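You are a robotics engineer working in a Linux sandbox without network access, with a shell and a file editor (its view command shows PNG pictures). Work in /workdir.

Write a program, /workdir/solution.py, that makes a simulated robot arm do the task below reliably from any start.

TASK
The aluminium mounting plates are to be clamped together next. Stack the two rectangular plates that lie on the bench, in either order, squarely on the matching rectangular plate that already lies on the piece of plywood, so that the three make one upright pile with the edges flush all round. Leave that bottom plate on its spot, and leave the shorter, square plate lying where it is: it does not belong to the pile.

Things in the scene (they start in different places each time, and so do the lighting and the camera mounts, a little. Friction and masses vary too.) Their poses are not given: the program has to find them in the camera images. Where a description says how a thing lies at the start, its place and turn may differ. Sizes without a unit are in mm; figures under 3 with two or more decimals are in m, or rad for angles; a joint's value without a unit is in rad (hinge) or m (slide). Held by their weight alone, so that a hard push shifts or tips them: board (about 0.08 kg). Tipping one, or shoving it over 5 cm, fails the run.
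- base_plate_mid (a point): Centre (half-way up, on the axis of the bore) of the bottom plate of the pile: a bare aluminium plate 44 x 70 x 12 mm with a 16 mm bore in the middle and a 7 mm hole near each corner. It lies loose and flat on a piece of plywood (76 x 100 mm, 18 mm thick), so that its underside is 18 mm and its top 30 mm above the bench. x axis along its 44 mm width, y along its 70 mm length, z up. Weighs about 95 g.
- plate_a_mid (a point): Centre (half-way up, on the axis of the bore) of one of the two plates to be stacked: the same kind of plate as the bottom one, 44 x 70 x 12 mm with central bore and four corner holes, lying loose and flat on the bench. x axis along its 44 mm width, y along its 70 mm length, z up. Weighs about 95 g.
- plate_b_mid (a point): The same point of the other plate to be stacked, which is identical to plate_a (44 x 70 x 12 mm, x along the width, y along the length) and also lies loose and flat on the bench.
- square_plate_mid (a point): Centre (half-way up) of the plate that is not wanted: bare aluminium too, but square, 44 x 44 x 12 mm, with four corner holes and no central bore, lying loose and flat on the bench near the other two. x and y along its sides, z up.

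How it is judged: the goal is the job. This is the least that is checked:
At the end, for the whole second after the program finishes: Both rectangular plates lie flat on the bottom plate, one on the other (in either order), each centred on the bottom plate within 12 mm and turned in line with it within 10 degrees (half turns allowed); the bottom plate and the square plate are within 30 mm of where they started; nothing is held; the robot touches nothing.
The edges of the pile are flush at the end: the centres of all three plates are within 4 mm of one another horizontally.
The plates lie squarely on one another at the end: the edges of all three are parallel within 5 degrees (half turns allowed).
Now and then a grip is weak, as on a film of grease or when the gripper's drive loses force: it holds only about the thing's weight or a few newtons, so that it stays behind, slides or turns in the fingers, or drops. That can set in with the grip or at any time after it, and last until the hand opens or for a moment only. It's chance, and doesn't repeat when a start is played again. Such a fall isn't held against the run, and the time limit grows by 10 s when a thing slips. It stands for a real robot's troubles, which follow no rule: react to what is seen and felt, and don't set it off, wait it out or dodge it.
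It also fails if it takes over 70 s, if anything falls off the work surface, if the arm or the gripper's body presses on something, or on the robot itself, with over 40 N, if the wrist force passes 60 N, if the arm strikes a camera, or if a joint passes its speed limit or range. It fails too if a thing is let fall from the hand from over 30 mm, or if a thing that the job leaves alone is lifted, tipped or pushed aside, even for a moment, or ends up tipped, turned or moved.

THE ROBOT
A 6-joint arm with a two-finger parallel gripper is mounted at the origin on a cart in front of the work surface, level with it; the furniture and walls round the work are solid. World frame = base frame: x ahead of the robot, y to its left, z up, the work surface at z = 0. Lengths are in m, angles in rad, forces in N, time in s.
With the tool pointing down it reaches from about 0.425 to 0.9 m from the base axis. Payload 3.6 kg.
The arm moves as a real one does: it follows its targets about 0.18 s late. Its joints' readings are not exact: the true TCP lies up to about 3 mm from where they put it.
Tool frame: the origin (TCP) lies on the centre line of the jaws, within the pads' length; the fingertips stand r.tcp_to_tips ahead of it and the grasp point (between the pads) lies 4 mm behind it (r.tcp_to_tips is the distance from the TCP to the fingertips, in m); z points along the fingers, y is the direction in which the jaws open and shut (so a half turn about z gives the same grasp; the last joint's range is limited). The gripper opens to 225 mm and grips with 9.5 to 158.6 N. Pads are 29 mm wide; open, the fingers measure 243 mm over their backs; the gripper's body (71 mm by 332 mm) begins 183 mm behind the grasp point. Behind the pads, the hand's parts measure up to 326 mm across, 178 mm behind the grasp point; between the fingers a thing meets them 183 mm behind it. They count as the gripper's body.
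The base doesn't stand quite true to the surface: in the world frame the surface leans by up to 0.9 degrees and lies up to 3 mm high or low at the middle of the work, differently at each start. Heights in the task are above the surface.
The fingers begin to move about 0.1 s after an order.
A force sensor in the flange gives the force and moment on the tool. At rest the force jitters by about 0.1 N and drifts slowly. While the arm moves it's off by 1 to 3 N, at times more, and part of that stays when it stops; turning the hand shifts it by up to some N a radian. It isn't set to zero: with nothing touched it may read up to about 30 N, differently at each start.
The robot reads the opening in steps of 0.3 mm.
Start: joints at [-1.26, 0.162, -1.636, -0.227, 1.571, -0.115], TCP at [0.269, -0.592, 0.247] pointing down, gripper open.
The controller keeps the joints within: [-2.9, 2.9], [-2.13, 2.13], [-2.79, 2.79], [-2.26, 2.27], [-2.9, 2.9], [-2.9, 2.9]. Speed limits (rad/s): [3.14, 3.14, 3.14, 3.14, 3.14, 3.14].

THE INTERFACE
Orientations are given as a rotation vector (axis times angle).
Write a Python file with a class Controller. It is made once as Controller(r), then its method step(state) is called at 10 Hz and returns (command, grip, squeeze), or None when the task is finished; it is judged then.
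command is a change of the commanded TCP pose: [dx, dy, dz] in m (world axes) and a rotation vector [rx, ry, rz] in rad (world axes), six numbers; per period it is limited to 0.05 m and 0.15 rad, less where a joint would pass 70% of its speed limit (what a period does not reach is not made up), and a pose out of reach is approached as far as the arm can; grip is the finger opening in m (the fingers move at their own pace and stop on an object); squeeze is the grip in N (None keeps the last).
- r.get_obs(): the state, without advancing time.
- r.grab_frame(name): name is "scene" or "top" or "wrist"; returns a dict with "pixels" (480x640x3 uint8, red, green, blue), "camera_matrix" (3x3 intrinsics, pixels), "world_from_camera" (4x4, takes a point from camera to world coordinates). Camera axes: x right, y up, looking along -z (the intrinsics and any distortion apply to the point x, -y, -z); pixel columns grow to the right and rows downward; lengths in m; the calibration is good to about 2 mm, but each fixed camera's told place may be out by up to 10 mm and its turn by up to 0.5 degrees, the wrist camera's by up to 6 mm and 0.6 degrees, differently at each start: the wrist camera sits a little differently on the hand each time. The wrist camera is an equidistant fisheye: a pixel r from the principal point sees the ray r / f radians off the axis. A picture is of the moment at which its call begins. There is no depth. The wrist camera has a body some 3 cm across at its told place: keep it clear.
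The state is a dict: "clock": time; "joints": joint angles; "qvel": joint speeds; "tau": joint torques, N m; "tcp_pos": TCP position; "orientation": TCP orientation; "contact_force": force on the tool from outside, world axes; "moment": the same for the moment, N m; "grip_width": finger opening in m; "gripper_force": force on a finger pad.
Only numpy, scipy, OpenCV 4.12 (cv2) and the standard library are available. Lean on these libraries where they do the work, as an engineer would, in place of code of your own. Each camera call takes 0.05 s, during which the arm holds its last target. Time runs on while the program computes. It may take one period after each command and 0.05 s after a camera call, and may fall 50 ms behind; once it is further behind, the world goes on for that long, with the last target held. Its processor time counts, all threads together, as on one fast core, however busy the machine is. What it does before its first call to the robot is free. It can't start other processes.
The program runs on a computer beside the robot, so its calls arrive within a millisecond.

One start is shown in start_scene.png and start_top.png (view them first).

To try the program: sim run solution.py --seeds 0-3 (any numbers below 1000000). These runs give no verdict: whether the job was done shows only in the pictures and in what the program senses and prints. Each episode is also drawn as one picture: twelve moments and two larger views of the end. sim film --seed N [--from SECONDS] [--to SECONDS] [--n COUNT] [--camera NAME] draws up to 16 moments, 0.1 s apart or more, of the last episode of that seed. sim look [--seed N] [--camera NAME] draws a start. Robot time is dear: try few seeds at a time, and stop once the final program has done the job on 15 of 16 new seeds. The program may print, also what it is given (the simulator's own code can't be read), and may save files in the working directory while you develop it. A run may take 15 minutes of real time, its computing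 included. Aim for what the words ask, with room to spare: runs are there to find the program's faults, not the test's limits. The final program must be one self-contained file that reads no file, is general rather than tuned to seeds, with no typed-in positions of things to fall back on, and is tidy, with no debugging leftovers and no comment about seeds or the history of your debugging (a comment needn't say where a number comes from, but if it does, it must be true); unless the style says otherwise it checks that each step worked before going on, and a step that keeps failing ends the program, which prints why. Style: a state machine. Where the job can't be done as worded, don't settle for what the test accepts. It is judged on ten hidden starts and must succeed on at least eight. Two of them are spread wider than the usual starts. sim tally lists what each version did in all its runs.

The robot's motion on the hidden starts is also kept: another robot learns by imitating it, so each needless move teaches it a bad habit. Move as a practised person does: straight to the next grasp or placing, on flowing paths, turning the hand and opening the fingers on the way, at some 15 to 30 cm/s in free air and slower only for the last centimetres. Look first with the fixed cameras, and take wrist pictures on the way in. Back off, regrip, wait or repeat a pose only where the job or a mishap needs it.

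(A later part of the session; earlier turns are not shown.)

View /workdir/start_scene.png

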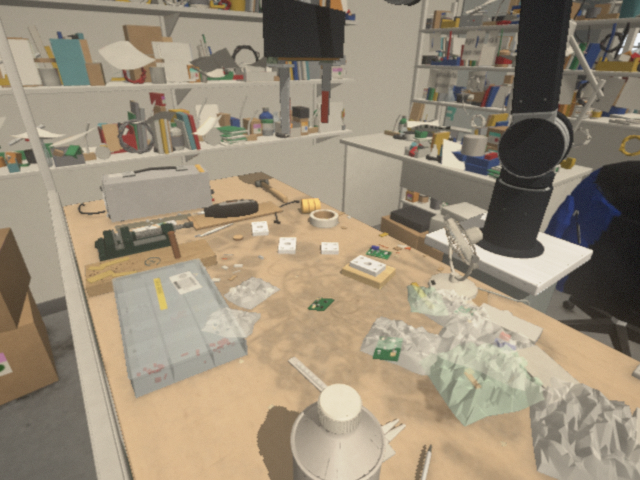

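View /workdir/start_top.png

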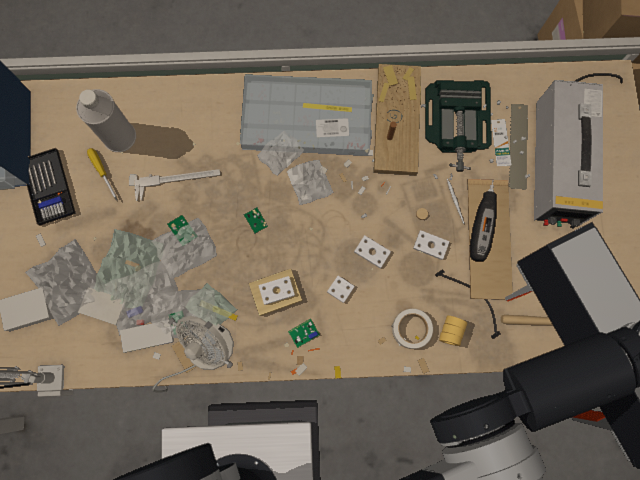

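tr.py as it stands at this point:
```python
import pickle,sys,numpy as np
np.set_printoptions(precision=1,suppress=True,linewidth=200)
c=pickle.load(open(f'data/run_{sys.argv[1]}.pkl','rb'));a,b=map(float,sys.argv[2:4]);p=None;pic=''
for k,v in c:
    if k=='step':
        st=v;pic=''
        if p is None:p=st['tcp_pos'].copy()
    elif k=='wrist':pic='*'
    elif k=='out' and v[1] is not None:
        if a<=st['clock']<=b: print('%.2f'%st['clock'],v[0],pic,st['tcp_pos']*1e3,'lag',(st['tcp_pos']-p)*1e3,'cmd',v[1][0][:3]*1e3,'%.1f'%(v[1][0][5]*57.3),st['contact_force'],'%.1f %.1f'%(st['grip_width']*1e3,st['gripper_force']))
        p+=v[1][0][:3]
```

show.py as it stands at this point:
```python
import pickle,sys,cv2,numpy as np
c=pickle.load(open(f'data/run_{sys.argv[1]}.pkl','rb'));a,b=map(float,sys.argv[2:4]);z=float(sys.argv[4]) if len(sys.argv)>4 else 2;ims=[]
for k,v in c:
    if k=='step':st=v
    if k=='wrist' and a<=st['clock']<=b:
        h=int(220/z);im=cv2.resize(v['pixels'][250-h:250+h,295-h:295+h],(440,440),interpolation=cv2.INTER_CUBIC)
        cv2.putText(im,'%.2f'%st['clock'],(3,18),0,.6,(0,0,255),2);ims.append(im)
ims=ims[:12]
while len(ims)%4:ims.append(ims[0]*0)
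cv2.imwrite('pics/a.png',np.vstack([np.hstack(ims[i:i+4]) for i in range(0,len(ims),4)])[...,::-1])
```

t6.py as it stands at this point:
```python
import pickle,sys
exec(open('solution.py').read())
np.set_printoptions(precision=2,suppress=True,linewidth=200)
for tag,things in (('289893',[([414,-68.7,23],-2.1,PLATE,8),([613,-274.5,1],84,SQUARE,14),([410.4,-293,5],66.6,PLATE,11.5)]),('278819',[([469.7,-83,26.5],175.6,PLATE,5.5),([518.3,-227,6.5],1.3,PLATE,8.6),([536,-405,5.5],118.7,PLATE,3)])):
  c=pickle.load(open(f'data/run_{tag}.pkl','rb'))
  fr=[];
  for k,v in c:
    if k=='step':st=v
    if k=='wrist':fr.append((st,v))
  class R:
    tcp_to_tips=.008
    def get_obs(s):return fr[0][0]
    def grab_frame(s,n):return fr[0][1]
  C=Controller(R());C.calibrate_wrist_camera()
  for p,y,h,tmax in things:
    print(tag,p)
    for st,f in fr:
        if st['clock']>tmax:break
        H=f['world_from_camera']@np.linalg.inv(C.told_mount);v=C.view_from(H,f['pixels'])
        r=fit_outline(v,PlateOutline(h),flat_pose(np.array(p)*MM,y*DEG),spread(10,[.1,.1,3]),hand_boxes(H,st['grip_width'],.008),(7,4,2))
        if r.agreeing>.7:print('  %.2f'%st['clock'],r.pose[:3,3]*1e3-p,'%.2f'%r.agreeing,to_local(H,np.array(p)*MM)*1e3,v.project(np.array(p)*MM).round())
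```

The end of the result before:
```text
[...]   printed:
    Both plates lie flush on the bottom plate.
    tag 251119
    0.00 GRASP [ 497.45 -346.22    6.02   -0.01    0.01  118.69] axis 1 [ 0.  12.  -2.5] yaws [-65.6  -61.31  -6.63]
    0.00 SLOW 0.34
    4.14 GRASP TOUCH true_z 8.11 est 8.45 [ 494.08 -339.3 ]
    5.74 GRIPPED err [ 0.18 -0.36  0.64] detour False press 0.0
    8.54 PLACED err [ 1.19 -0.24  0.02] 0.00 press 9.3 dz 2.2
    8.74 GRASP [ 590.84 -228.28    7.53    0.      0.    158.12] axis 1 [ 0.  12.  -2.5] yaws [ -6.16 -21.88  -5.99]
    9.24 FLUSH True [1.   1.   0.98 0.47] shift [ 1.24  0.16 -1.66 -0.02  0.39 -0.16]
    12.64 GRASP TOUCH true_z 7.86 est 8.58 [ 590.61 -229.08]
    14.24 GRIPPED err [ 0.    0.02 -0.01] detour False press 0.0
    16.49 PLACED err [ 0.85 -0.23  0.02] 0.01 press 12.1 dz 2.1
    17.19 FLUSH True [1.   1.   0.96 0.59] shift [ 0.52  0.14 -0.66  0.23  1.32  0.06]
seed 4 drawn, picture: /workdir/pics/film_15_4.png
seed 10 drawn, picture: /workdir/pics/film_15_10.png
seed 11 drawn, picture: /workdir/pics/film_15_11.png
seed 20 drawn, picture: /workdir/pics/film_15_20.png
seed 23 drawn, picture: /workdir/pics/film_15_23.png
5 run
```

```bash
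cd /workdir; grep -v ' sq \| oth' data/run_242947.txt | sed -n 8,40p; python3 tr.py 242947 8.0 10; python3 tr.py 251119 7.6 9; python3 tr.py 251119 15.6 17; python3 tr.py 288043 18.4 19.7; python3 show.py 242947 9.5 21 3.6
```

View /workdir/pics/a.png

```text
1.99   meas tgt [ 547.91 -407.34    2.35    0.05    0.1    85.51] [1.   1.   1.   0.39] d 27
2.24   meas tgt [ 547.8  -408.51    2.14    0.13   -0.08   85.39] [1.  1.  1.  0.5] d 4
2.79 FEEL tcp [ 548.4  -409.06   11.01] w 67.9 f 0.0
4.19 GRASP TOUCH true_z 2.51 est 2.14 [ 547.8  -408.51]
5.29 GRIP tcp [ 548.75 -409.38    9.65] w 67.9 f 0.0
5.79 CARRY tcp [ 548.05 -408.72    8.31] w 43.8 f 15.0
5.79 GRIPPED err [ 0.24 -0.22  0.66] detour False press 0.0
5.99   held 1 [-0.74  0.03 -6.17  0.01  0.01 89.79] [0.65 0.65 0.65 0.6 ]
6.44   held 1 [-0.75  0.08 -6.17  0.02  0.02 89.69] [0.65 0.65 0.62 0.64]
6.89   held 2 [-0.75  0.08 -6.17  0.02  0.02 89.69] [0.26 0.26 0.26 0.29]
6.89   meas pile [423.32 -66.92  23.44   0.04   0.25 164.94] [1.   0.93 0.78 1.66] d 277
7.24   held 2 [-1.65  0.19 -8.02  5.6   4.9  89.74] [0.46 0.46 0.45 0.6 ]
7.24   meas pile [421.25 -61.11  18.25  -0.06  -0.05 165.18] [1.   1.   0.95 0.52] d 190
7.49   held 1 [-1.59  0.14 -8.07  5.6   4.89 89.65] [0.64 0.64 0.62 0.78]
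7.49   meas pile [423.3  -60.73  18.17  -0.08  -0.18 165.2 ] [1.   1.   0.94 0.54] d 124
7.74   held 1 [-1.53  0.03 -8.13  5.6   4.88 89.46] [0.58 0.58 0.57 0.65]
7.74   meas pile [425.18 -60.45  18.21   0.1    0.17 165.12] [0.91 0.91 0.86 0.46] d 67
8.19 SET_DOWN tcp [427.79 -63.9   56.71] w 43.8 f 15.0
9.19 RELEASE tcp [425.37 -59.1   39.45] w 43.8 f 15.0
9.19 PLACED err [-0.22 -0.12  1.11] 0.03 press 0.6 dz 0.0
9.39 GRASP [ 539.42 -318.56   -0.62    0.      0.     58.59] axis 1 [ 0.   12.   -2.46] yaws [ 75.57  58.59 -14.88]
9.39 WITHDRAW tcp [425.4  -59.09  39.03] w 52.1 f 0.0
9.89 FLUSH False [1.   1.   0.74 1.41] shift [ 0.86 -0.42  0.81 -0.46  0.4  -0.16]
9.89 FIND tcp [423.46 -59.16  57.27] w 67.9 f 0.0
10.24 FLUSH False [1.   1.   0.79 1.09] shift [ 0.82 -0.22  0.6  -0.91 -0.97 -0.29]
10.24 STRAY True [424.81 -59.99  30.21   0.01   0.   164.93] None [0.35 0.35 0.35 0.09]
10.24 GRASP [424.81 -59.99  30.21   0.01   0.   164.93] axis 0 [ 0.  12.  -2.5] yaws [74.26 74.93 75.12]
10.24 REACH tcp [429.28 -71.21  77.53] w 67.9 f 0.0
10.24 SLOW 0.20
11.44 FEEL tcp [426.65 -60.9   38.33] w 67.9 f 0.0
15.64 GRASP TOUCH true_z 18.78 est 30.21 [424.81 -59.99]
16.74 GRIP tcp [425.38 -60.01  36.34] w 67.9 f 0.0
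17.24 CARRY tcp [424.82 -59.8   35.66] w 43.8 f 15.0
8.09 carry  [428.8 -70.5  59. ] lag [  3.4 -11.8   8.1] cmd [ 0.   0.  -4.8] 0.0 [-9.5 11.7 -7.3] 43.8 15.0
8.19 set_down  [427.8 -63.9  56.7] lag [ 2.5 -5.1 10.6] cmd [ 0.  0. -1.] 0.0 [-8.6 10.8 -7.3] 43.8 15.0
8.29 set_down  [427.3 -61.1  52.7] lag [ 2.  -2.3  7.6] cmd [ 0.  0. -1.] 0.0 [-7.7  9.9 -8.3] 43.8 15.0
8.39 set_down  [426.4 -59.9  49. ] lag [ 1.  -1.1  4.9] cmd [ 0.  0. -1.] 0.0 [-8.8  9.9 -8.3] 43.8 15.0
8.49 set_down  [426.  -59.5  46.6] lag [ 0.6 -0.7  3.5] cmd [ 0.  0. -1.] 0.0 [-7.8 10.  -8.5] 43.8 15.0
8.59 set_down  [425.7 -59.3  45. ] lag [ 0.4 -0.5  2.9] cmd [ 0.  0. -1.] 0.0 [-8.7 10.1 -8.4] 43.8 15.0
8.69 set_down  [425.6 -59.2  43.7] lag [ 0.3 -0.4  2.5] cmd [ 0.  0. -1.] 0.0 [-8.3 10.4 -8. ] 43.8 15.0
8.79 set_down  [425.5 -59.1  42.5] lag [ 0.2 -0.4  2.4] cmd [ 0.   0.  -0.5] 0.0 [-8.5 10.  -8. ] 43.8 15.0
8.89 set_down  [425.5 -59.1  41.4] lag [ 0.1 -0.4  1.8] cmd [ 0.   0.  -0.5] 0.0 [-8.4  9.9 -7.9] 43.8 15.0
8.99 set_down  [425.4 -59.1  40.6] lag [ 0.1 -0.3  1.5] cmd [ 0.   0.  -0.5] 0.0 [-8.3  9.7 -8. ] 43.8 15.0
9.09 set_down  [425.4 -59.1  40. ] lag [ 0.  -0.3  1.4] cmd [ 0.   0.  -0.5] 0.0 [-8.5 10.  -8. ] 43.8 15.0
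9.19 release  [425.4 -59.1  39.4] lag [ 0.  -0.3  1.3] cmd [0.  0.  0.7] 0.0 [-8.2  9.7 -7.7] 43.8 15.0
9.29 release  [425.4 -59.1  39. ] lag [ 0.  -0.3  0.3] cmd [0. 0. 0.] 0.0 [-8.2 10.1 -8.4] 43.8 15.0
9.39 withdraw  [425.4 -59.1  39. ] lag [ 0.1 -0.3  0.2] cmd [0.  0.  3.1] 0.0 [-8.6 10.3 -6.5] 52.1 0.0
9.49 withdraw  [425.4 -59.1  39. ] lag [ 0.  -0.3 -2.8] cmd [0.  0.  7.4] 0.0 [-8.4 10.3 -7.1] 64.3 0.0
9.59 withdraw  [423.8 -58.6  38.9] lag [ -1.5   0.2 -10.4] cmd [0.  0.  9.1] 0.0 [-7.3  9.7 -7.1] 67.6 0.0
9.69 withdraw  [421.  -57.7  41.8] lag [ -4.3   1.1 -16.6] cmd [ 1.7 -3.9  8.2] -0.3 [-8.8 10.  -9.3] 67.9 0.0
9.79 withdraw  [421.9 -58.   49.5] lag [ -5.2   4.7 -17.1] cmd [  4.8 -11.    4.6] -1.0 [-8.8  9.7 -7.8] 67.9 0.0
9.89 find * [423.5 -59.2  57.3] lag [ -8.4  14.5 -13.9] cmd [ 1.3 -3.4  4.1] -0.0 [-10.3  11.3  -7.1] 67.9 0.0
7.69 carry * [601.8 -54.6  67.1] lag [ -8.  -26.7   5.1] cmd [ 3.2  8.6 -2.9] -0.1 [-21.1  15.4  -2.8] 69.8 15.0
7.84 carry  [608.6 -34.3  65.1] lag [ -4.5 -15.    6.1] cmd [ 0.7  1.7 -6.4] 0.0 [-22.2  15.6  -3.2] 69.8 15.0
7.94 carry  [610.4 -25.6  61.6] lag [-3.3 -8.   9. ] cmd [ 0.   0.  -6.4] 0.0 [-21.6  16.5  -0.8] 69.8 15.0
8.04 carry  [611.  -20.6  55.9] lag [-2.7 -3.   9.7] cmd [ 0.   0.  -2.8] 0.0 [-22.3  16.6  -4.7] 69.8 15.0
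8.14 set_down  [615.4 -19.2  52.8] lag [ 1.7 -1.6  9.3] cmd [ 0.  0. -1.] 0.0 [-21.7  16.1  -2.9] 69.8 15.0
8.24 set_down  [617.  -18.8  49.4] lag [ 3.3 -1.2  6.9] cmd [ 0.  0. -1.] 0.0 [-21.7  16.2  -2.4] 69.8 15.0
8.34 set_down  [615.8 -18.5  45.8] lag [ 2.  -0.8  4.4] cmd [ 0.  0. -1.] 0.0 [-22.2  16.2  -2.5] 69.8 15.0
8.44 set_down  [615.  -18.2  43.7] lag [ 1.3 -0.6  3.3] cmd [ 0.  0. -1.] 0.0 [-22.3  15.4  -2.6] 69.8 15.0
8.54 release  [615.1 -18.2  42.7] lag [ 1.4 -0.6  3.3] cmd [0.  0.  2.7] 0.0 [-23.4  15.9   6.8] 69.8 15.0
8.64 release  [615.8 -18.3  42.7] lag [ 2.1 -0.7  0.6] cmd [0. 0. 0.] 0.0 [-24.1  16.1   9.1] 69.8 15.0
8.74 withdraw  [615.6 -18.2  42.5] lag [ 1.8 -0.6  0.4] cmd [0. 0. 3.] 0.0 [-22.4  15.6  -1.5] 78.1 0.0
8.84 withdraw  [615.5 -18.3  42.5] lag [ 1.8 -0.6 -2.7] cmd [0.  0.  7.3] 0.0 [-21.5  15.8  -0.6] 90.3 0.0
8.94 withdraw  [612.6 -17.8  41.1] lag [ -1.1  -0.2 -11.4] cmd [0.  0.  8.9] 0.0 [-20.8  15.4  -3.2] 93.6 0.0
15.69 carry  [613.6 -65.4  73.5] lag [  0.5 -33.4   3.7] cmd [ 1.3 11.  -2.8] 0.0 [-22.7  16.3  -3.1] 69.8 15.0
15.79 carry  [615.3 -46.3  73.5] lag [  0.9 -25.3   6.6] cmd [ 0.4  3.4 -5.9] 0.0 [-23.4  18.3  -1.7] 69.8 15.0
15.89 carry  [615.8 -31.7  72.9] lag [  1.  -14.1  11.8] cmd [ 0.   0.  -4.9] 0.0 [-22.7  18.4   0.1] 69.8 15.0
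15.99 carry  [616.5 -23.4  69.2] lag [ 1.7 -5.8 13. ] cmd [ 0.   0.  -0.9] 0.0 [-22.5  17.5  -2.5] 69.8 15.0
16.09 set_down  [615.8 -19.9  63.1] lag [ 1.  -2.2  7.8] cmd [ 0.  0. -1.] 0.0 [-22.   15.4  -3.5] 69.8 15.0
16.19 set_down  [615.2 -18.7  58.8] lag [ 0.4 -1.   4.6] cmd [ 0.  0. -1.] 0.0 [-22.   16.2  -3.2] 69.8 15.0
16.29 set_down  [615.1 -18.3  56.5] lag [ 0.3 -0.7  3.3] cmd [ 0.  0. -1.] 0.0 [-22.2  15.6  -2.9] 69.8 15.0
16.39 set_down  [615.  -18.1  55. ] lag [ 0.2 -0.5  2.7] cmd [ 0.  0. -1.] 0.0 [-22.6  15.5  -2.6] 69.8 15.0
16.49 release  [615.8 -18.2  54.5] lag [ 1.  -0.6  3.3] cmd [0.  0.  2.6] 0.0 [-24.3  15.9   9.2] 69.8 15.0
16.59 release  [616.6 -18.3  54.6] lag [ 1.8 -0.7  0.7] cmd [0. 0. 0.] 0.0 [-24.2  15.7  10.6] 69.8 15.0
16.69 withdraw  [616.3 -18.2  54.3] lag [ 1.5 -0.6  0.4] cmd [0.  0.  3.2] 0.0 [-22.4  15.3  -1.4] 78.1 0.0
16.79 withdraw  [616.2 -18.2  54.2] lag [ 1.5 -0.6 -2.9] cmd [0.  0.  8.5] 0.0 [-20.9  15.6   0.1] 90.3 0.0
16.89 withdraw  [613.  -17.7  52.6] lag [ -1.8  -0.1 -13.1] cmd [ 0.   0.  12.1] 0.0 [-21.1  15.7  -3.4] 93.6 0.0
16.99 withdraw  [609.6 -17.2  55.6] lag [ -5.1   0.4 -22.1] cmd [ 0.  0. 14.] 0.0 [-23.2  16.2  -5. ] 93.9 0.0
18.43 set_down  [473.   36.9  69.4] lag [ 2.  -3.1  4.9] cmd [ 0.  0. -1.] 0.0 [-12.8  -2.9  -4.9] 69.8 13.9
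18.52 set_down  [472.2  38.3  67.2] lag [ 1.2 -1.7  3.7] cmd [ 0.  0. -1.] 0.0 [-12.7  -3.3  -5.2] 69.8 13.9
18.62 set_down  [471.7  39.1  65.6] lag [ 0.7 -0.9  3.1] cmd [ 0.  0. -1.] 0.0 [-12.6  -2.8  -5.1] 69.8 13.9
18.73 set_down  [471.4  39.6  64.2] lag [ 0.4 -0.4  2.7] cmd [ 0.  0. -1.] 0.0 [-12.4  -3.1  -5. ] 69.8 13.9
18.82 set_down  [471.2  39.8  63. ] lag [ 0.3 -0.2  2.5] cmd [ 0.  0. -1.] 0.0 [-12.6  -3.   -5.6] 69.8 13.9
18.93 set_down  [471.1  40.   61.8] lag [0.2 0.  2.3] cmd [ 0.   0.  -0.5] 0.0 [-12.7  -2.8  -4.6] 69.8 13.9
19.02 set_down  [471.1  40.   60.8] lag [0.1 0.  1.8] cmd [ 0.   0.  -0.5] 0.0 [-12.5  -2.7  -4.8] 69.8 13.9
19.12 set_down  [471.1  40.1  60. ] lag [0.1 0.1 1.5] cmd [ 0.   0.  -0.5] 0.0 [-12.7  -3.   -5.2] 69.8 13.9
19.23 set_down  [471.   40.1  59.3] lag [0.1 0.1 1.4] cmd [ 0.   0.  -0.5] 0.0 [-12.7  -2.8  -4.9] 69.8 13.9
19.32 set_down  [471.1  40.1  58.9] lag [0.1 0.1 1.4] cmd [ 0.   0.  -0.5] 0.0 [-12.5  -3.2  -4.6] 69.8 13.9
19.43 release  [471.   40.1  58.3] lag [0.1 0.1 1.3] cmd [0.  0.  0.7] 0.0 [-13.   -2.9  -5. ] 69.8 13.9
19.52 release  [471.   40.1  57.9] lag [0.1 0.1 0.2] cmd [0. 0. 0.] 0.0 [-12.7  -2.9  -5.1] 69.8 13.9
19.62 withdraw  [471.1  40.1  57.9] lag [0.1 0.1 0.2] cmd [0.  0.  3.2] 0.0 [-12.3  -3.   -3.9] 78.1 0.0
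```

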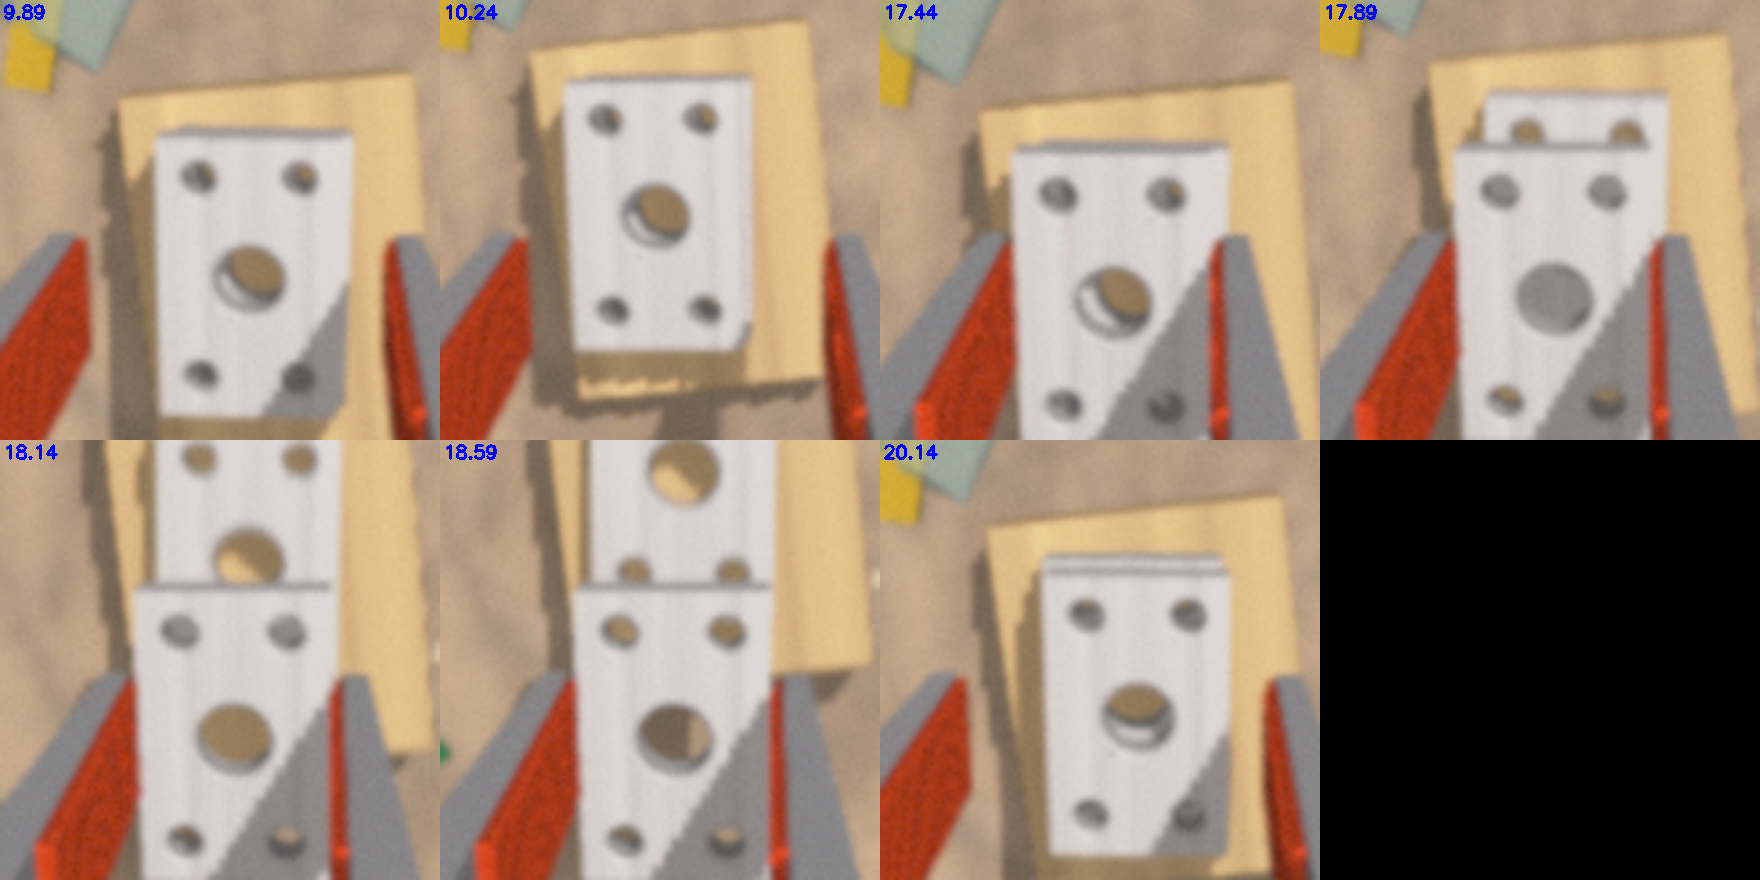

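```bash
cd /workdir; cat > t10.py <<'E'
import pickle,sys
exec(open('solution.py').read())
np.set_printoptions(precision=1,suppress=True,linewidth=200)
for tag,things in (('242947',[([426,-60.5,20.5],165.1,PLATE,(0,8)),([426,-60.5,20.5],165.1,PLATE,(18,19)),([547.8,-408.5,2.5],85.4,PLATE,(0,6)),([541.7,-321.8,2.3],58.6,PLATE,(0,25.6))]),('288043',[([470,40.5,26],162.1,PLATE,(0,11)),([569.3,-336.7,7.2],0,PLATE,(0,8.4)),([487.4,-123.2,7.7],32.1,PLATE,(0,17))])):
  c=pickle.load(open(f'data/run_{tag}.pkl','rb'))
  fr=[];
  for k,v in c:
    if k=='step':st=v
    if k=='wrist':fr.append((st,v))
  class R:
    tcp_to_tips=.008
    def get_obs(s):return fr[0][0]
    def grab_frame(s,n):return fr[0][1]
  C=Controller(R());C.calibrate_wrist_camera();print(difference(C.mount,C.told_mount)*[1e3,1e3,1e3,570,570,570])
  for p,y,h,(t0,t1) in things:
    print(tag,p)
    for st,f in fr:
        if not t0<=st['clock']<=t1:continue
        H=f['world_from_camera']@np.linalg.inv(C.told_mount);v=C.view_from(H,f['pixels'])
        r=fit_outline(v,PlateOutline(h),flat_pose(np.array(p)*MM,y*DEG),spread([10,10,.1],[.1,.1,3]),hand_boxes(H,st['grip_width'],.008),(10,7,4,2))
        if r.agreeing>.6:print('  %.2f'%st['clock'],r.pose[:3,3]*1e3-p,'%.2f'%r.agreeing,'tcp',H[:3,3]*1e3,'yaw %.0f'%(yaw_of(H)/DEG),v.project(np.array(p)*MM).round(),'qv',st['qvel']*100,'tau',st['tau'].round(),(H[:3,3]-st['tcp_pos'])*1e3)
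E
python3 t10.py; grep 'held\|CARRY' data/run_288043.txt; grep -h held data/run_2{78850,69972,51119}.txt | grep 'held 2'
```

```text
[ 3.3 -2.7  1.   4.6  1.7 -0. ]
242947 [426, -60.5, 20.5]
  6.89 [-4.4 -4.1 -0. ] 0.77 tcp [ 518.5 -327.5   62.5] yaw 16 [ 55. 268.] qv [ 23.8 -41.1 -61.8 -20.5  -0.1 -88.5] tau [ 16. -86.  12. -19.   1.  -3.] [ 0.  0. -0.]
  7.24 [-3.7 -1.4 -0. ] 0.94 tcp [ 487.4 -239.2   62.7] yaw 38 [121. 197.] qv [ 34.4 -43.9 -57.8 -13.8  -0.  -88.9] tau [ 15. -75.  12. -18.   1.  -3.] [-0.  0. -0.]
  7.49 [-1.8 -0.6 -0. ] 0.97 tcp [ 465.2 -177.3   62.6] yaw 53 [190. 186.] qv [ 35.6 -37.4 -42.8  -5.4   0.1 -67.4] tau [ 16. -68.  12. -18.   1.  -2.] [-0.  0. -0.]
  7.74 [-0.2  0.2 -0. ] 0.93 tcp [ 446.2 -123.6   62.5] yaw 65 [251. 207.] qv [ 34.7 -29.2 -29.1  -0.1   0.1 -41.7] tau [ 15. -60.  13. -18.   1.  -2.] [-0.  0. -0.]
242947 [426, -60.5, 20.5]
  18.14 [ 1.  -2.7 -0. ] 0.70 tcp [415.6 -97.4  53.8] yaw 75 [301. 220.] qv [-33.8  -1.    0.1   0.5  -0.  -34.2] tau [-16. -52.  42.  -5.  -0.  -2.] [-0.  0. -0.]
  18.59 [ 1.5 -0.2 -0. ] 0.89 tcp [ 411.1 -116.4   54.1] yaw 75 [299. 197.] qv [28.5 -0.3  1.7 -0.3 -0.1 35.6] tau [ 18. -25.  46.  -5.  -1.   2.] [-0.  0. -0.]
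242947 [547.8, -408.5, 2.5]
  0.00 [-4.3  1.9  0. ] 0.76 tcp [ 268.4 -591.7  246. ] yaw -66 [112. 253.] qv [ 0.1 -0.  -0.1 -0.1 -0.  -0.1] tau [ -0. -60.  46. -11.  -0.  -0.] [ 0.  0. -0.]
  1.14 [-3.1  5.8  0. ] 0.93 tcp [ 349.9 -539.9  194.8] yaw -43 [143. 190.] qv [ 46.5  15.1 -36.1 -51.   -0.4 -70.8] tau [ 17. -20.  21. -20.   0.  -2.] [ 0.  0. -0.]
  1.49 [-0.9  3.8 -0. ] 0.98 tcp [ 430.7 -485.6  138.3] yaw -22 [207. 171.] qv [ 48.7  31.8 -17.5 -49.1  -0.5 -59.5] tau [ 16. -22.  21. -19.   0.  -2.] [ 0.  0. -0.]
  1.74 [0.2 2.1 0. ] 0.97 tcp [ 484.5 -448.9  101.7] yaw -10 [255. 194.] qv [ 37.5  31.8  -1.6 -33.5   0.1 -26. ] tau [ 15. -25.  20. -19.   0.  -2.] [0. 0. 0.]
  1.99 [ 0.2  1.1 -0. ] 1.00 tcp [ 523.7 -419.9   69.9] yaw -5 [289. 229.] qv [ 23.4  30.2   0.1 -24.5  -0.2  -0. ] tau [ 12. -28.  41. -19.   0.   2.] [-0.  0. -0.]
  2.24 [ 0.1 -0.1 -0. ] 1.00 tcp [ 543.6 -407.7   43.1] yaw -4 [302. 255.] qv [  4.7  20.   -0.2 -23.6  -0.3   6.7] tau [ 11. -34.  43. -19.   0.   2.] [0.  0.1 0. ]
  5.99 [-0.4 -0.1 -0. ] 0.65 tcp [ 548.1 -408.7    8.3] yaw -5 [298. 272.] qv [ 0.  -0.3  0.2  2.   0.1 -0. ] tau [ -6. -98.  26.  -2.   1.   2.] [ 0.  0. -0.]
242947 [541.7, -321.8, 2.3]
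  1.14 [-4.8  3.4  0. ] 0.97 tcp [ 349.9 -539.9  194.8] yaw -43 [112. 235.] qv [ 46.5  15.1 -36.1 -51.   -0.4 -70.8] tau [ 17. -20.  21. -20.   0.  -2.] [ 0.  0. -0.]
  1.49 [-2.6  2.1 -0. ] 1.00 tcp [ 430.7 -485.6  138.3] yaw -22 [149. 205.] qv [ 48.7  31.8 -17.5 -49.1  -0.5 -59.5] tau [ 16. -22.  21. -19.   0.  -2.] [ 0.  0. -0.]
  1.74 [-0.9  1.1 -0. ] 0.97 tcp [ 484.5 -448.9  101.7] yaw -10 [182. 215.] qv [ 37.5  31.8  -1.6 -33.5   0.1 -26. ] tau [ 15. -25.  20. -19.   0.  -2.] [0. 0. 0.]
  1.99 [-0.3  0.3 -0. ] 1.00 tcp [ 523.7 -419.9   69.9] yaw -5 [205. 242.] qv [ 23.4  30.2   0.1 -24.5  -0.2  -0. ] tau [ 12. -28.  41. -19.   0.   2.] [-0.  0. -0.]
  2.24 [-0.4 -0.9 -0. ] 0.68 tcp [ 543.6 -407.7   43.1] yaw -4 [212. 267.] qv [  4.7  20.   -0.2 -23.6  -0.3   6.7] tau [ 11. -34.  43. -19.   0.   2.] [0.  0.1 0. ]
  5.99 [-1.  -0.7 -0. ] 0.78 tcp [ 548.1 -408.7    8.3] yaw -5 [200. 284.] qv [ 0.  -0.3  0.2  2.   0.1 -0. ] tau [ -6. -98.  26.  -2.   1.   2.] [ 0.  0. -0.]
  6.44 [-1.7  0.3 -0. ] 0.81 tcp [ 545.2 -403.    46.4] yaw -3 [217. 266.] qv [  6.6 -32.6  -7.3  13.2   0.  -35.8] tau [ 16. -93.  11.  -4.   1.  -2.] [ 0.  0. -0.]
  7.24 [-0.8  4.   0. ] 0.98 tcp [ 487.4 -239.2   62.7] yaw 38 [403. 261.] qv [ 34.4 -43.9 -57.8 -13.8  -0.  -88.9] tau [ 15. -75.  12. -18.   1.  -3.] [-0.  0. -0.]
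  7.49 [ 0.2  4.7 -0. ] 0.62 tcp [ 465.2 -177.3   62.6] yaw 53 [445. 316.] qv [ 35.6 -37.4 -42.8  -5.4   0.1 -67.4] tau [ 16. -68.  12. -18.   1.  -2.] [-0.  0. -0.]
  21.19 [ 0.3 -1.   0. ] 0.66 tcp [ 522.5 -278.1   72.1] yaw 59 [341. 278.] qv [-19.5  32.8  47.   13.9   0.   -6.3] tau [-12. -21.  50.  -4.  -2.  -2.] [-0.  0. -0.]
  21.44 [-0.1 -0.1 -0. ] 0.99 tcp [ 536.7 -311.6   69.4] yaw 59 [312. 258.] qv [-7.1 21.7 18.   0.1 -0.  -7.2] tau [-12. -21.  46.  -8.  -1.  -2.] [-0.  0. -0.]
  25.49 [ 0.3  0.3 -0. ] 0.71 tcp [ 541.5 -322.2    8.5] yaw 59 [299. 271.] qv [ 0.1 -2.6 -0.3  5.8 -0.2  0. ] tau [-13. -93.  26.  -2.   1.   1.] [-0.  0. -0.]
[-2.1 -1.2 -0.7  0.5  0.4  4.3]
288043 [470, 40.5, 26]
  2.62 [-5.1 -2.6  0. ] 0.90 tcp [ 468.8 -420.2  122.9] yaw 39 [33. 25.] qv [ 27.   16.8  -6.2 -22.9   0.1 -89.5] tau [ 15. -21.  20. -19.   0.  -3.] [-0.  0. -0.]
  9.53 [-1.4 -1.8 -0. ] 1.00 tcp [ 523.8 -163.5   62.4] yaw 80 [198.  48.] qv [ 44.1 -32.6 -43.5 -10.8   0.1  73. ] tau [ 16. -74.  13. -18.   1.   3.] [-0.  0. -0.]
  9.88 [-0.7 -0.6  0. ] 0.99 tcp [498.9 -71.4  62.3] yaw 75 [232. 143.] qv [ 48.2 -23.9 -28.2  -4.2  -0.1  68.8] tau [ 15. -65.  14. -18.   1.   2.] [-0.  0. -0.]
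  10.12 [-0.4  0.2  0. ] 0.87 tcp [483.5 -17.3  62.2] yaw 73 [263. 198.] qv [ 38.2 -13.8 -15.2  -1.3   0.   48.2] tau [ 15. -61.  15. -18.   1.   2.] [ 0. -0.  0.]
288043 [569.3, -336.7, 7.2]
  1.93 [-3.2  1.2  0. ] 0.98 tcp [ 384.  -493.   177.3] yaw -5 [169.  99.] qv [ 29.    7.  -20.1 -27.4  -0.  -97.3] tau [ 15. -19.  21. -19.   0.  -3.] [-0.  0. -0.]
  2.27 [-2.6  0.6  0. ] 1.00 tcp [ 426.7 -455.9  149.8] yaw 17 [240.  87.] qv [ 29.   12.9 -13.3 -25.9  -0.2 -94.6] tau [ 15. -20.  21. -19.   0.  -3.] [-0.  0. -0.]
  2.62 [-1.8  0.1  0. ] 1.00 tcp [ 468.8 -420.2  122.9] yaw 39 [298. 117.] qv [ 27.   16.8  -6.2 -22.9   0.1 -89.5] tau [ 15. -21.  20. -19.   0.  -3.] [-0.  0. -0.]
  2.88 [-1.2 -0.2  0. ] 1.00 tcp [ 496.3 -397.3  105.7] yaw 53 [321. 151.] qv [ 22.4  16.5  -1.4 -18.3  -0.1 -75.8] tau [ 15. -22.  20. -19.   0.  -3.] [-0.  0. -0.]
  3.12 [-0.7 -0.3  0. ] 1.00 tcp [ 519.8 -377.4   90.5] yaw 65 [327. 185.] qv [ 19.   15.7  -0.1 -14.4   0.  -65.6] tau [ 15. -24.  25. -18.   0.  -2.] [-0.  0. -0.]
  3.38 [-0.3 -0.3  0. ] 0.93 tcp [ 537.6 -359.    75.3] yaw 76 [325. 216.] qv [ 15.2  13.7  -0.2 -10.3   0.  -52.8] tau [ 14. -26.  47. -18.   0.  -2.] [ 0.  0. -0.]
  3.62 [-0.1 -0.3  0. ] 0.86 tcp [ 552.1 -345.7   64.3] yaw 83 [315. 237.] qv [ 10.4  11.4   3.3  -8.8  -0.  -36.5] tau [ 14. -27.  50. -18.   0.  -2.] [-0.  0. -0.]
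  8.28 [ 0.1 -0.1 -0. ] 0.67 tcp [ 569.4 -337.1   15.2] yaw 90 [295. 262.] qv [ 0.1 -1.4 -0.1  3.3  0.2 -0. ] tau [ 13. -93.  28.  -2.   1.  -2.] [-0.  0. -0.]
288043 [487.4, -123.2, 7.7]
  1.93 [-4.9  0.4  0. ] 0.93 tcp [ 384.  -493.   177.3] yaw -5 [ 52. 184.] qv [ 29.    7.  -20.1 -27.4  -0.  -97.3] tau [ 15. -19.  21. -19.   0.  -3.] [-0.  0. -0.]
  2.27 [-4.3 -1.   0. ] 1.00 tcp [ 426.7 -455.9  149.8] yaw 17 [ 78. 118.] qv [ 29.   12.9 -13.3 -25.9  -0.2 -94.6] tau [ 15. -20.  21. -19.   0.  -3.] [-0.  0. -0.]
  2.62 [-3.5 -1.9  0. ] 1.00 tcp [ 468.8 -420.2  122.9] yaw 39 [118.  71.] qv [ 27.   16.8  -6.2 -22.9   0.1 -89.5] tau [ 15. -21.  20. -19.   0.  -3.] [-0.  0. -0.]
  2.88 [-3.  -2.3  0. ] 1.00 tcp [ 496.3 -397.3  105.7] yaw 53 [147.  52.] qv [ 22.4  16.5  -1.4 -18.3  -0.1 -75.8] tau [ 15. -22.  20. -19.   0.  -3.] [-0.  0. -0.]
  3.12 [-2.4 -2.5  0. ] 1.00 tcp [ 519.8 -377.4   90.5] yaw 65 [171.  41.] qv [ 19.   15.7  -0.1 -14.4   0.  -65.6] tau [ 15. -24.  25. -18.   0.  -2.] [-0.  0. -0.]
  3.38 [-2.  -2.7  0. ] 0.97 tcp [ 537.6 -359.    75.3] yaw 76 [191.  35.] qv [ 15.2  13.7  -0.2 -10.3   0.  -52.8] tau [ 14. -26.  47. -18.   0.  -2.] [ 0.  0. -0.]
  3.62 [-1.7 -2.8  0. ] 0.90 tcp [ 552.1 -345.7   64.3] yaw 83 [204.  33.] qv [ 10.4  11.4   3.3  -8.8  -0.  -36.5] tau [ 14. -27.  50. -18.   0.  -2.] [-0.  0. -0.]
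  8.28 [-1.2 -3.2  0. ] 0.69 tcp [ 569.4 -337.1   15.2] yaw 90 [196.  14.] qv [ 0.1 -1.4 -0.1  3.3  0.2 -0. ] tau [ 13. -93.  28.  -2.   1.  -2.] [-0.  0. -0.]
  8.72 [-1.4 -2.8  0. ] 0.93 tcp [ 568.  -328.8   50.5] yaw 90 [208.  35.] qv [  9.3 -27.6  -0.1  16.5  -0.1  22.5] tau [ 16. -92.  16.  -6.   1.   2.] [-0.  0. -0.]
  9.18 [-1.  -1.9  0. ] 1.00 tcp [ 547.2 -252.8   62.2] yaw 85 [222. 120.] qv [ 31.3 -32.3 -47.7 -15.6   0.1  58.1] tau [ 17. -83.  13. -19.   1.   2.] [-0. -0. -0.]
  9.53 [-0.3 -0.8  0. ] 0.73 tcp [ 523.8 -163.5   62.4] yaw 80 [253. 215.] qv [ 44.1 -32.6 -43.5 -10.8   0.1  73. ] tau [ 16. -74.  13. -18.   1.   3.] [-0.  0. -0.]
  12.68 [-0.3 -0.   0. ] 0.68 tcp [ 484.  -103.9   75.1] yaw 36 [317. 254.] qv [-21.4  19.1   3.  -10.7  -0.1  26. ] tau [-13.  -2.  48. -20.   1.   2.] [-0.  0. -0.]
  12.93 [-0.2 -0.   0. ] 0.96 tcp [ 491.6 -122.7   62.7] yaw 33 [296. 253.] qv [ -3.9  26.9  -9.6 -40.3   0.    2.7] tau [-12.  -3.  11. -19.   1.   2.] [-0.  0. -0.]
  16.77 [-0.7  0.4  0. ] 0.65 tcp [ 486.7 -122.8   13.8] yaw 32 [296. 263.] qv [ 0.1 -8.  -0.1 15.2 -0.1 -0. ] tau [-13. -76.  30.  -2.   2.  -0.] [-0.  0. -0.]
8.07 CARRY tcp [ 569.51 -337.1    15.27] w 43.8 f 15.0
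8.28   held 1 [  0.78  -0.11  -6.24   0.01  -0.01 -89.98] [0.67 0.67 0.67 0.47]
8.72   held 1 [  0.86  -0.13  -6.28   0.02  -0.02 -89.94] [0.67 0.67 0.59 0.69]
9.18   held 1 [  0.71  -0.16  -6.3    0.01  -0.02 -89.97] [0.66 0.66 0.62 0.65]
9.53   held 1 [  0.87  -0.21  -6.32   0.01  -0.01 -90.04] [0.5  0.5  0.5  0.52]
9.88   held 2 [  0.87  -0.21  -6.32   0.01  -0.01 -90.04] [0.44 0.44 0.43 0.71]
10.12   held 1 [  0.8   -0.19  -6.33   0.01  -0.01 -89.99] [0.51 0.51 0.51 0.54]
16.57 CARRY tcp [ 487.36 -123.12   13.74] w 69.8 f 15.0
16.77   held 1 [ 0.22 -0.01 -5.4   0.    0.02 -0.07] [0.71 0.71 0.65 0.75]
17.23   held 2 [-0.65  0.18 -7.88  0.23  8.66 -0.  ] [0.77 0.77 0.77 0.49]
17.68   held 1 [-0.87  0.19 -7.91  0.24  8.67 -0.02] [0.78 0.78 0.78 0.45]
7.56   held 2 [   0.03    0.06   -6.11   -0.06    0.   -179.87] [0.41 0.41 0.41 0.24]
```

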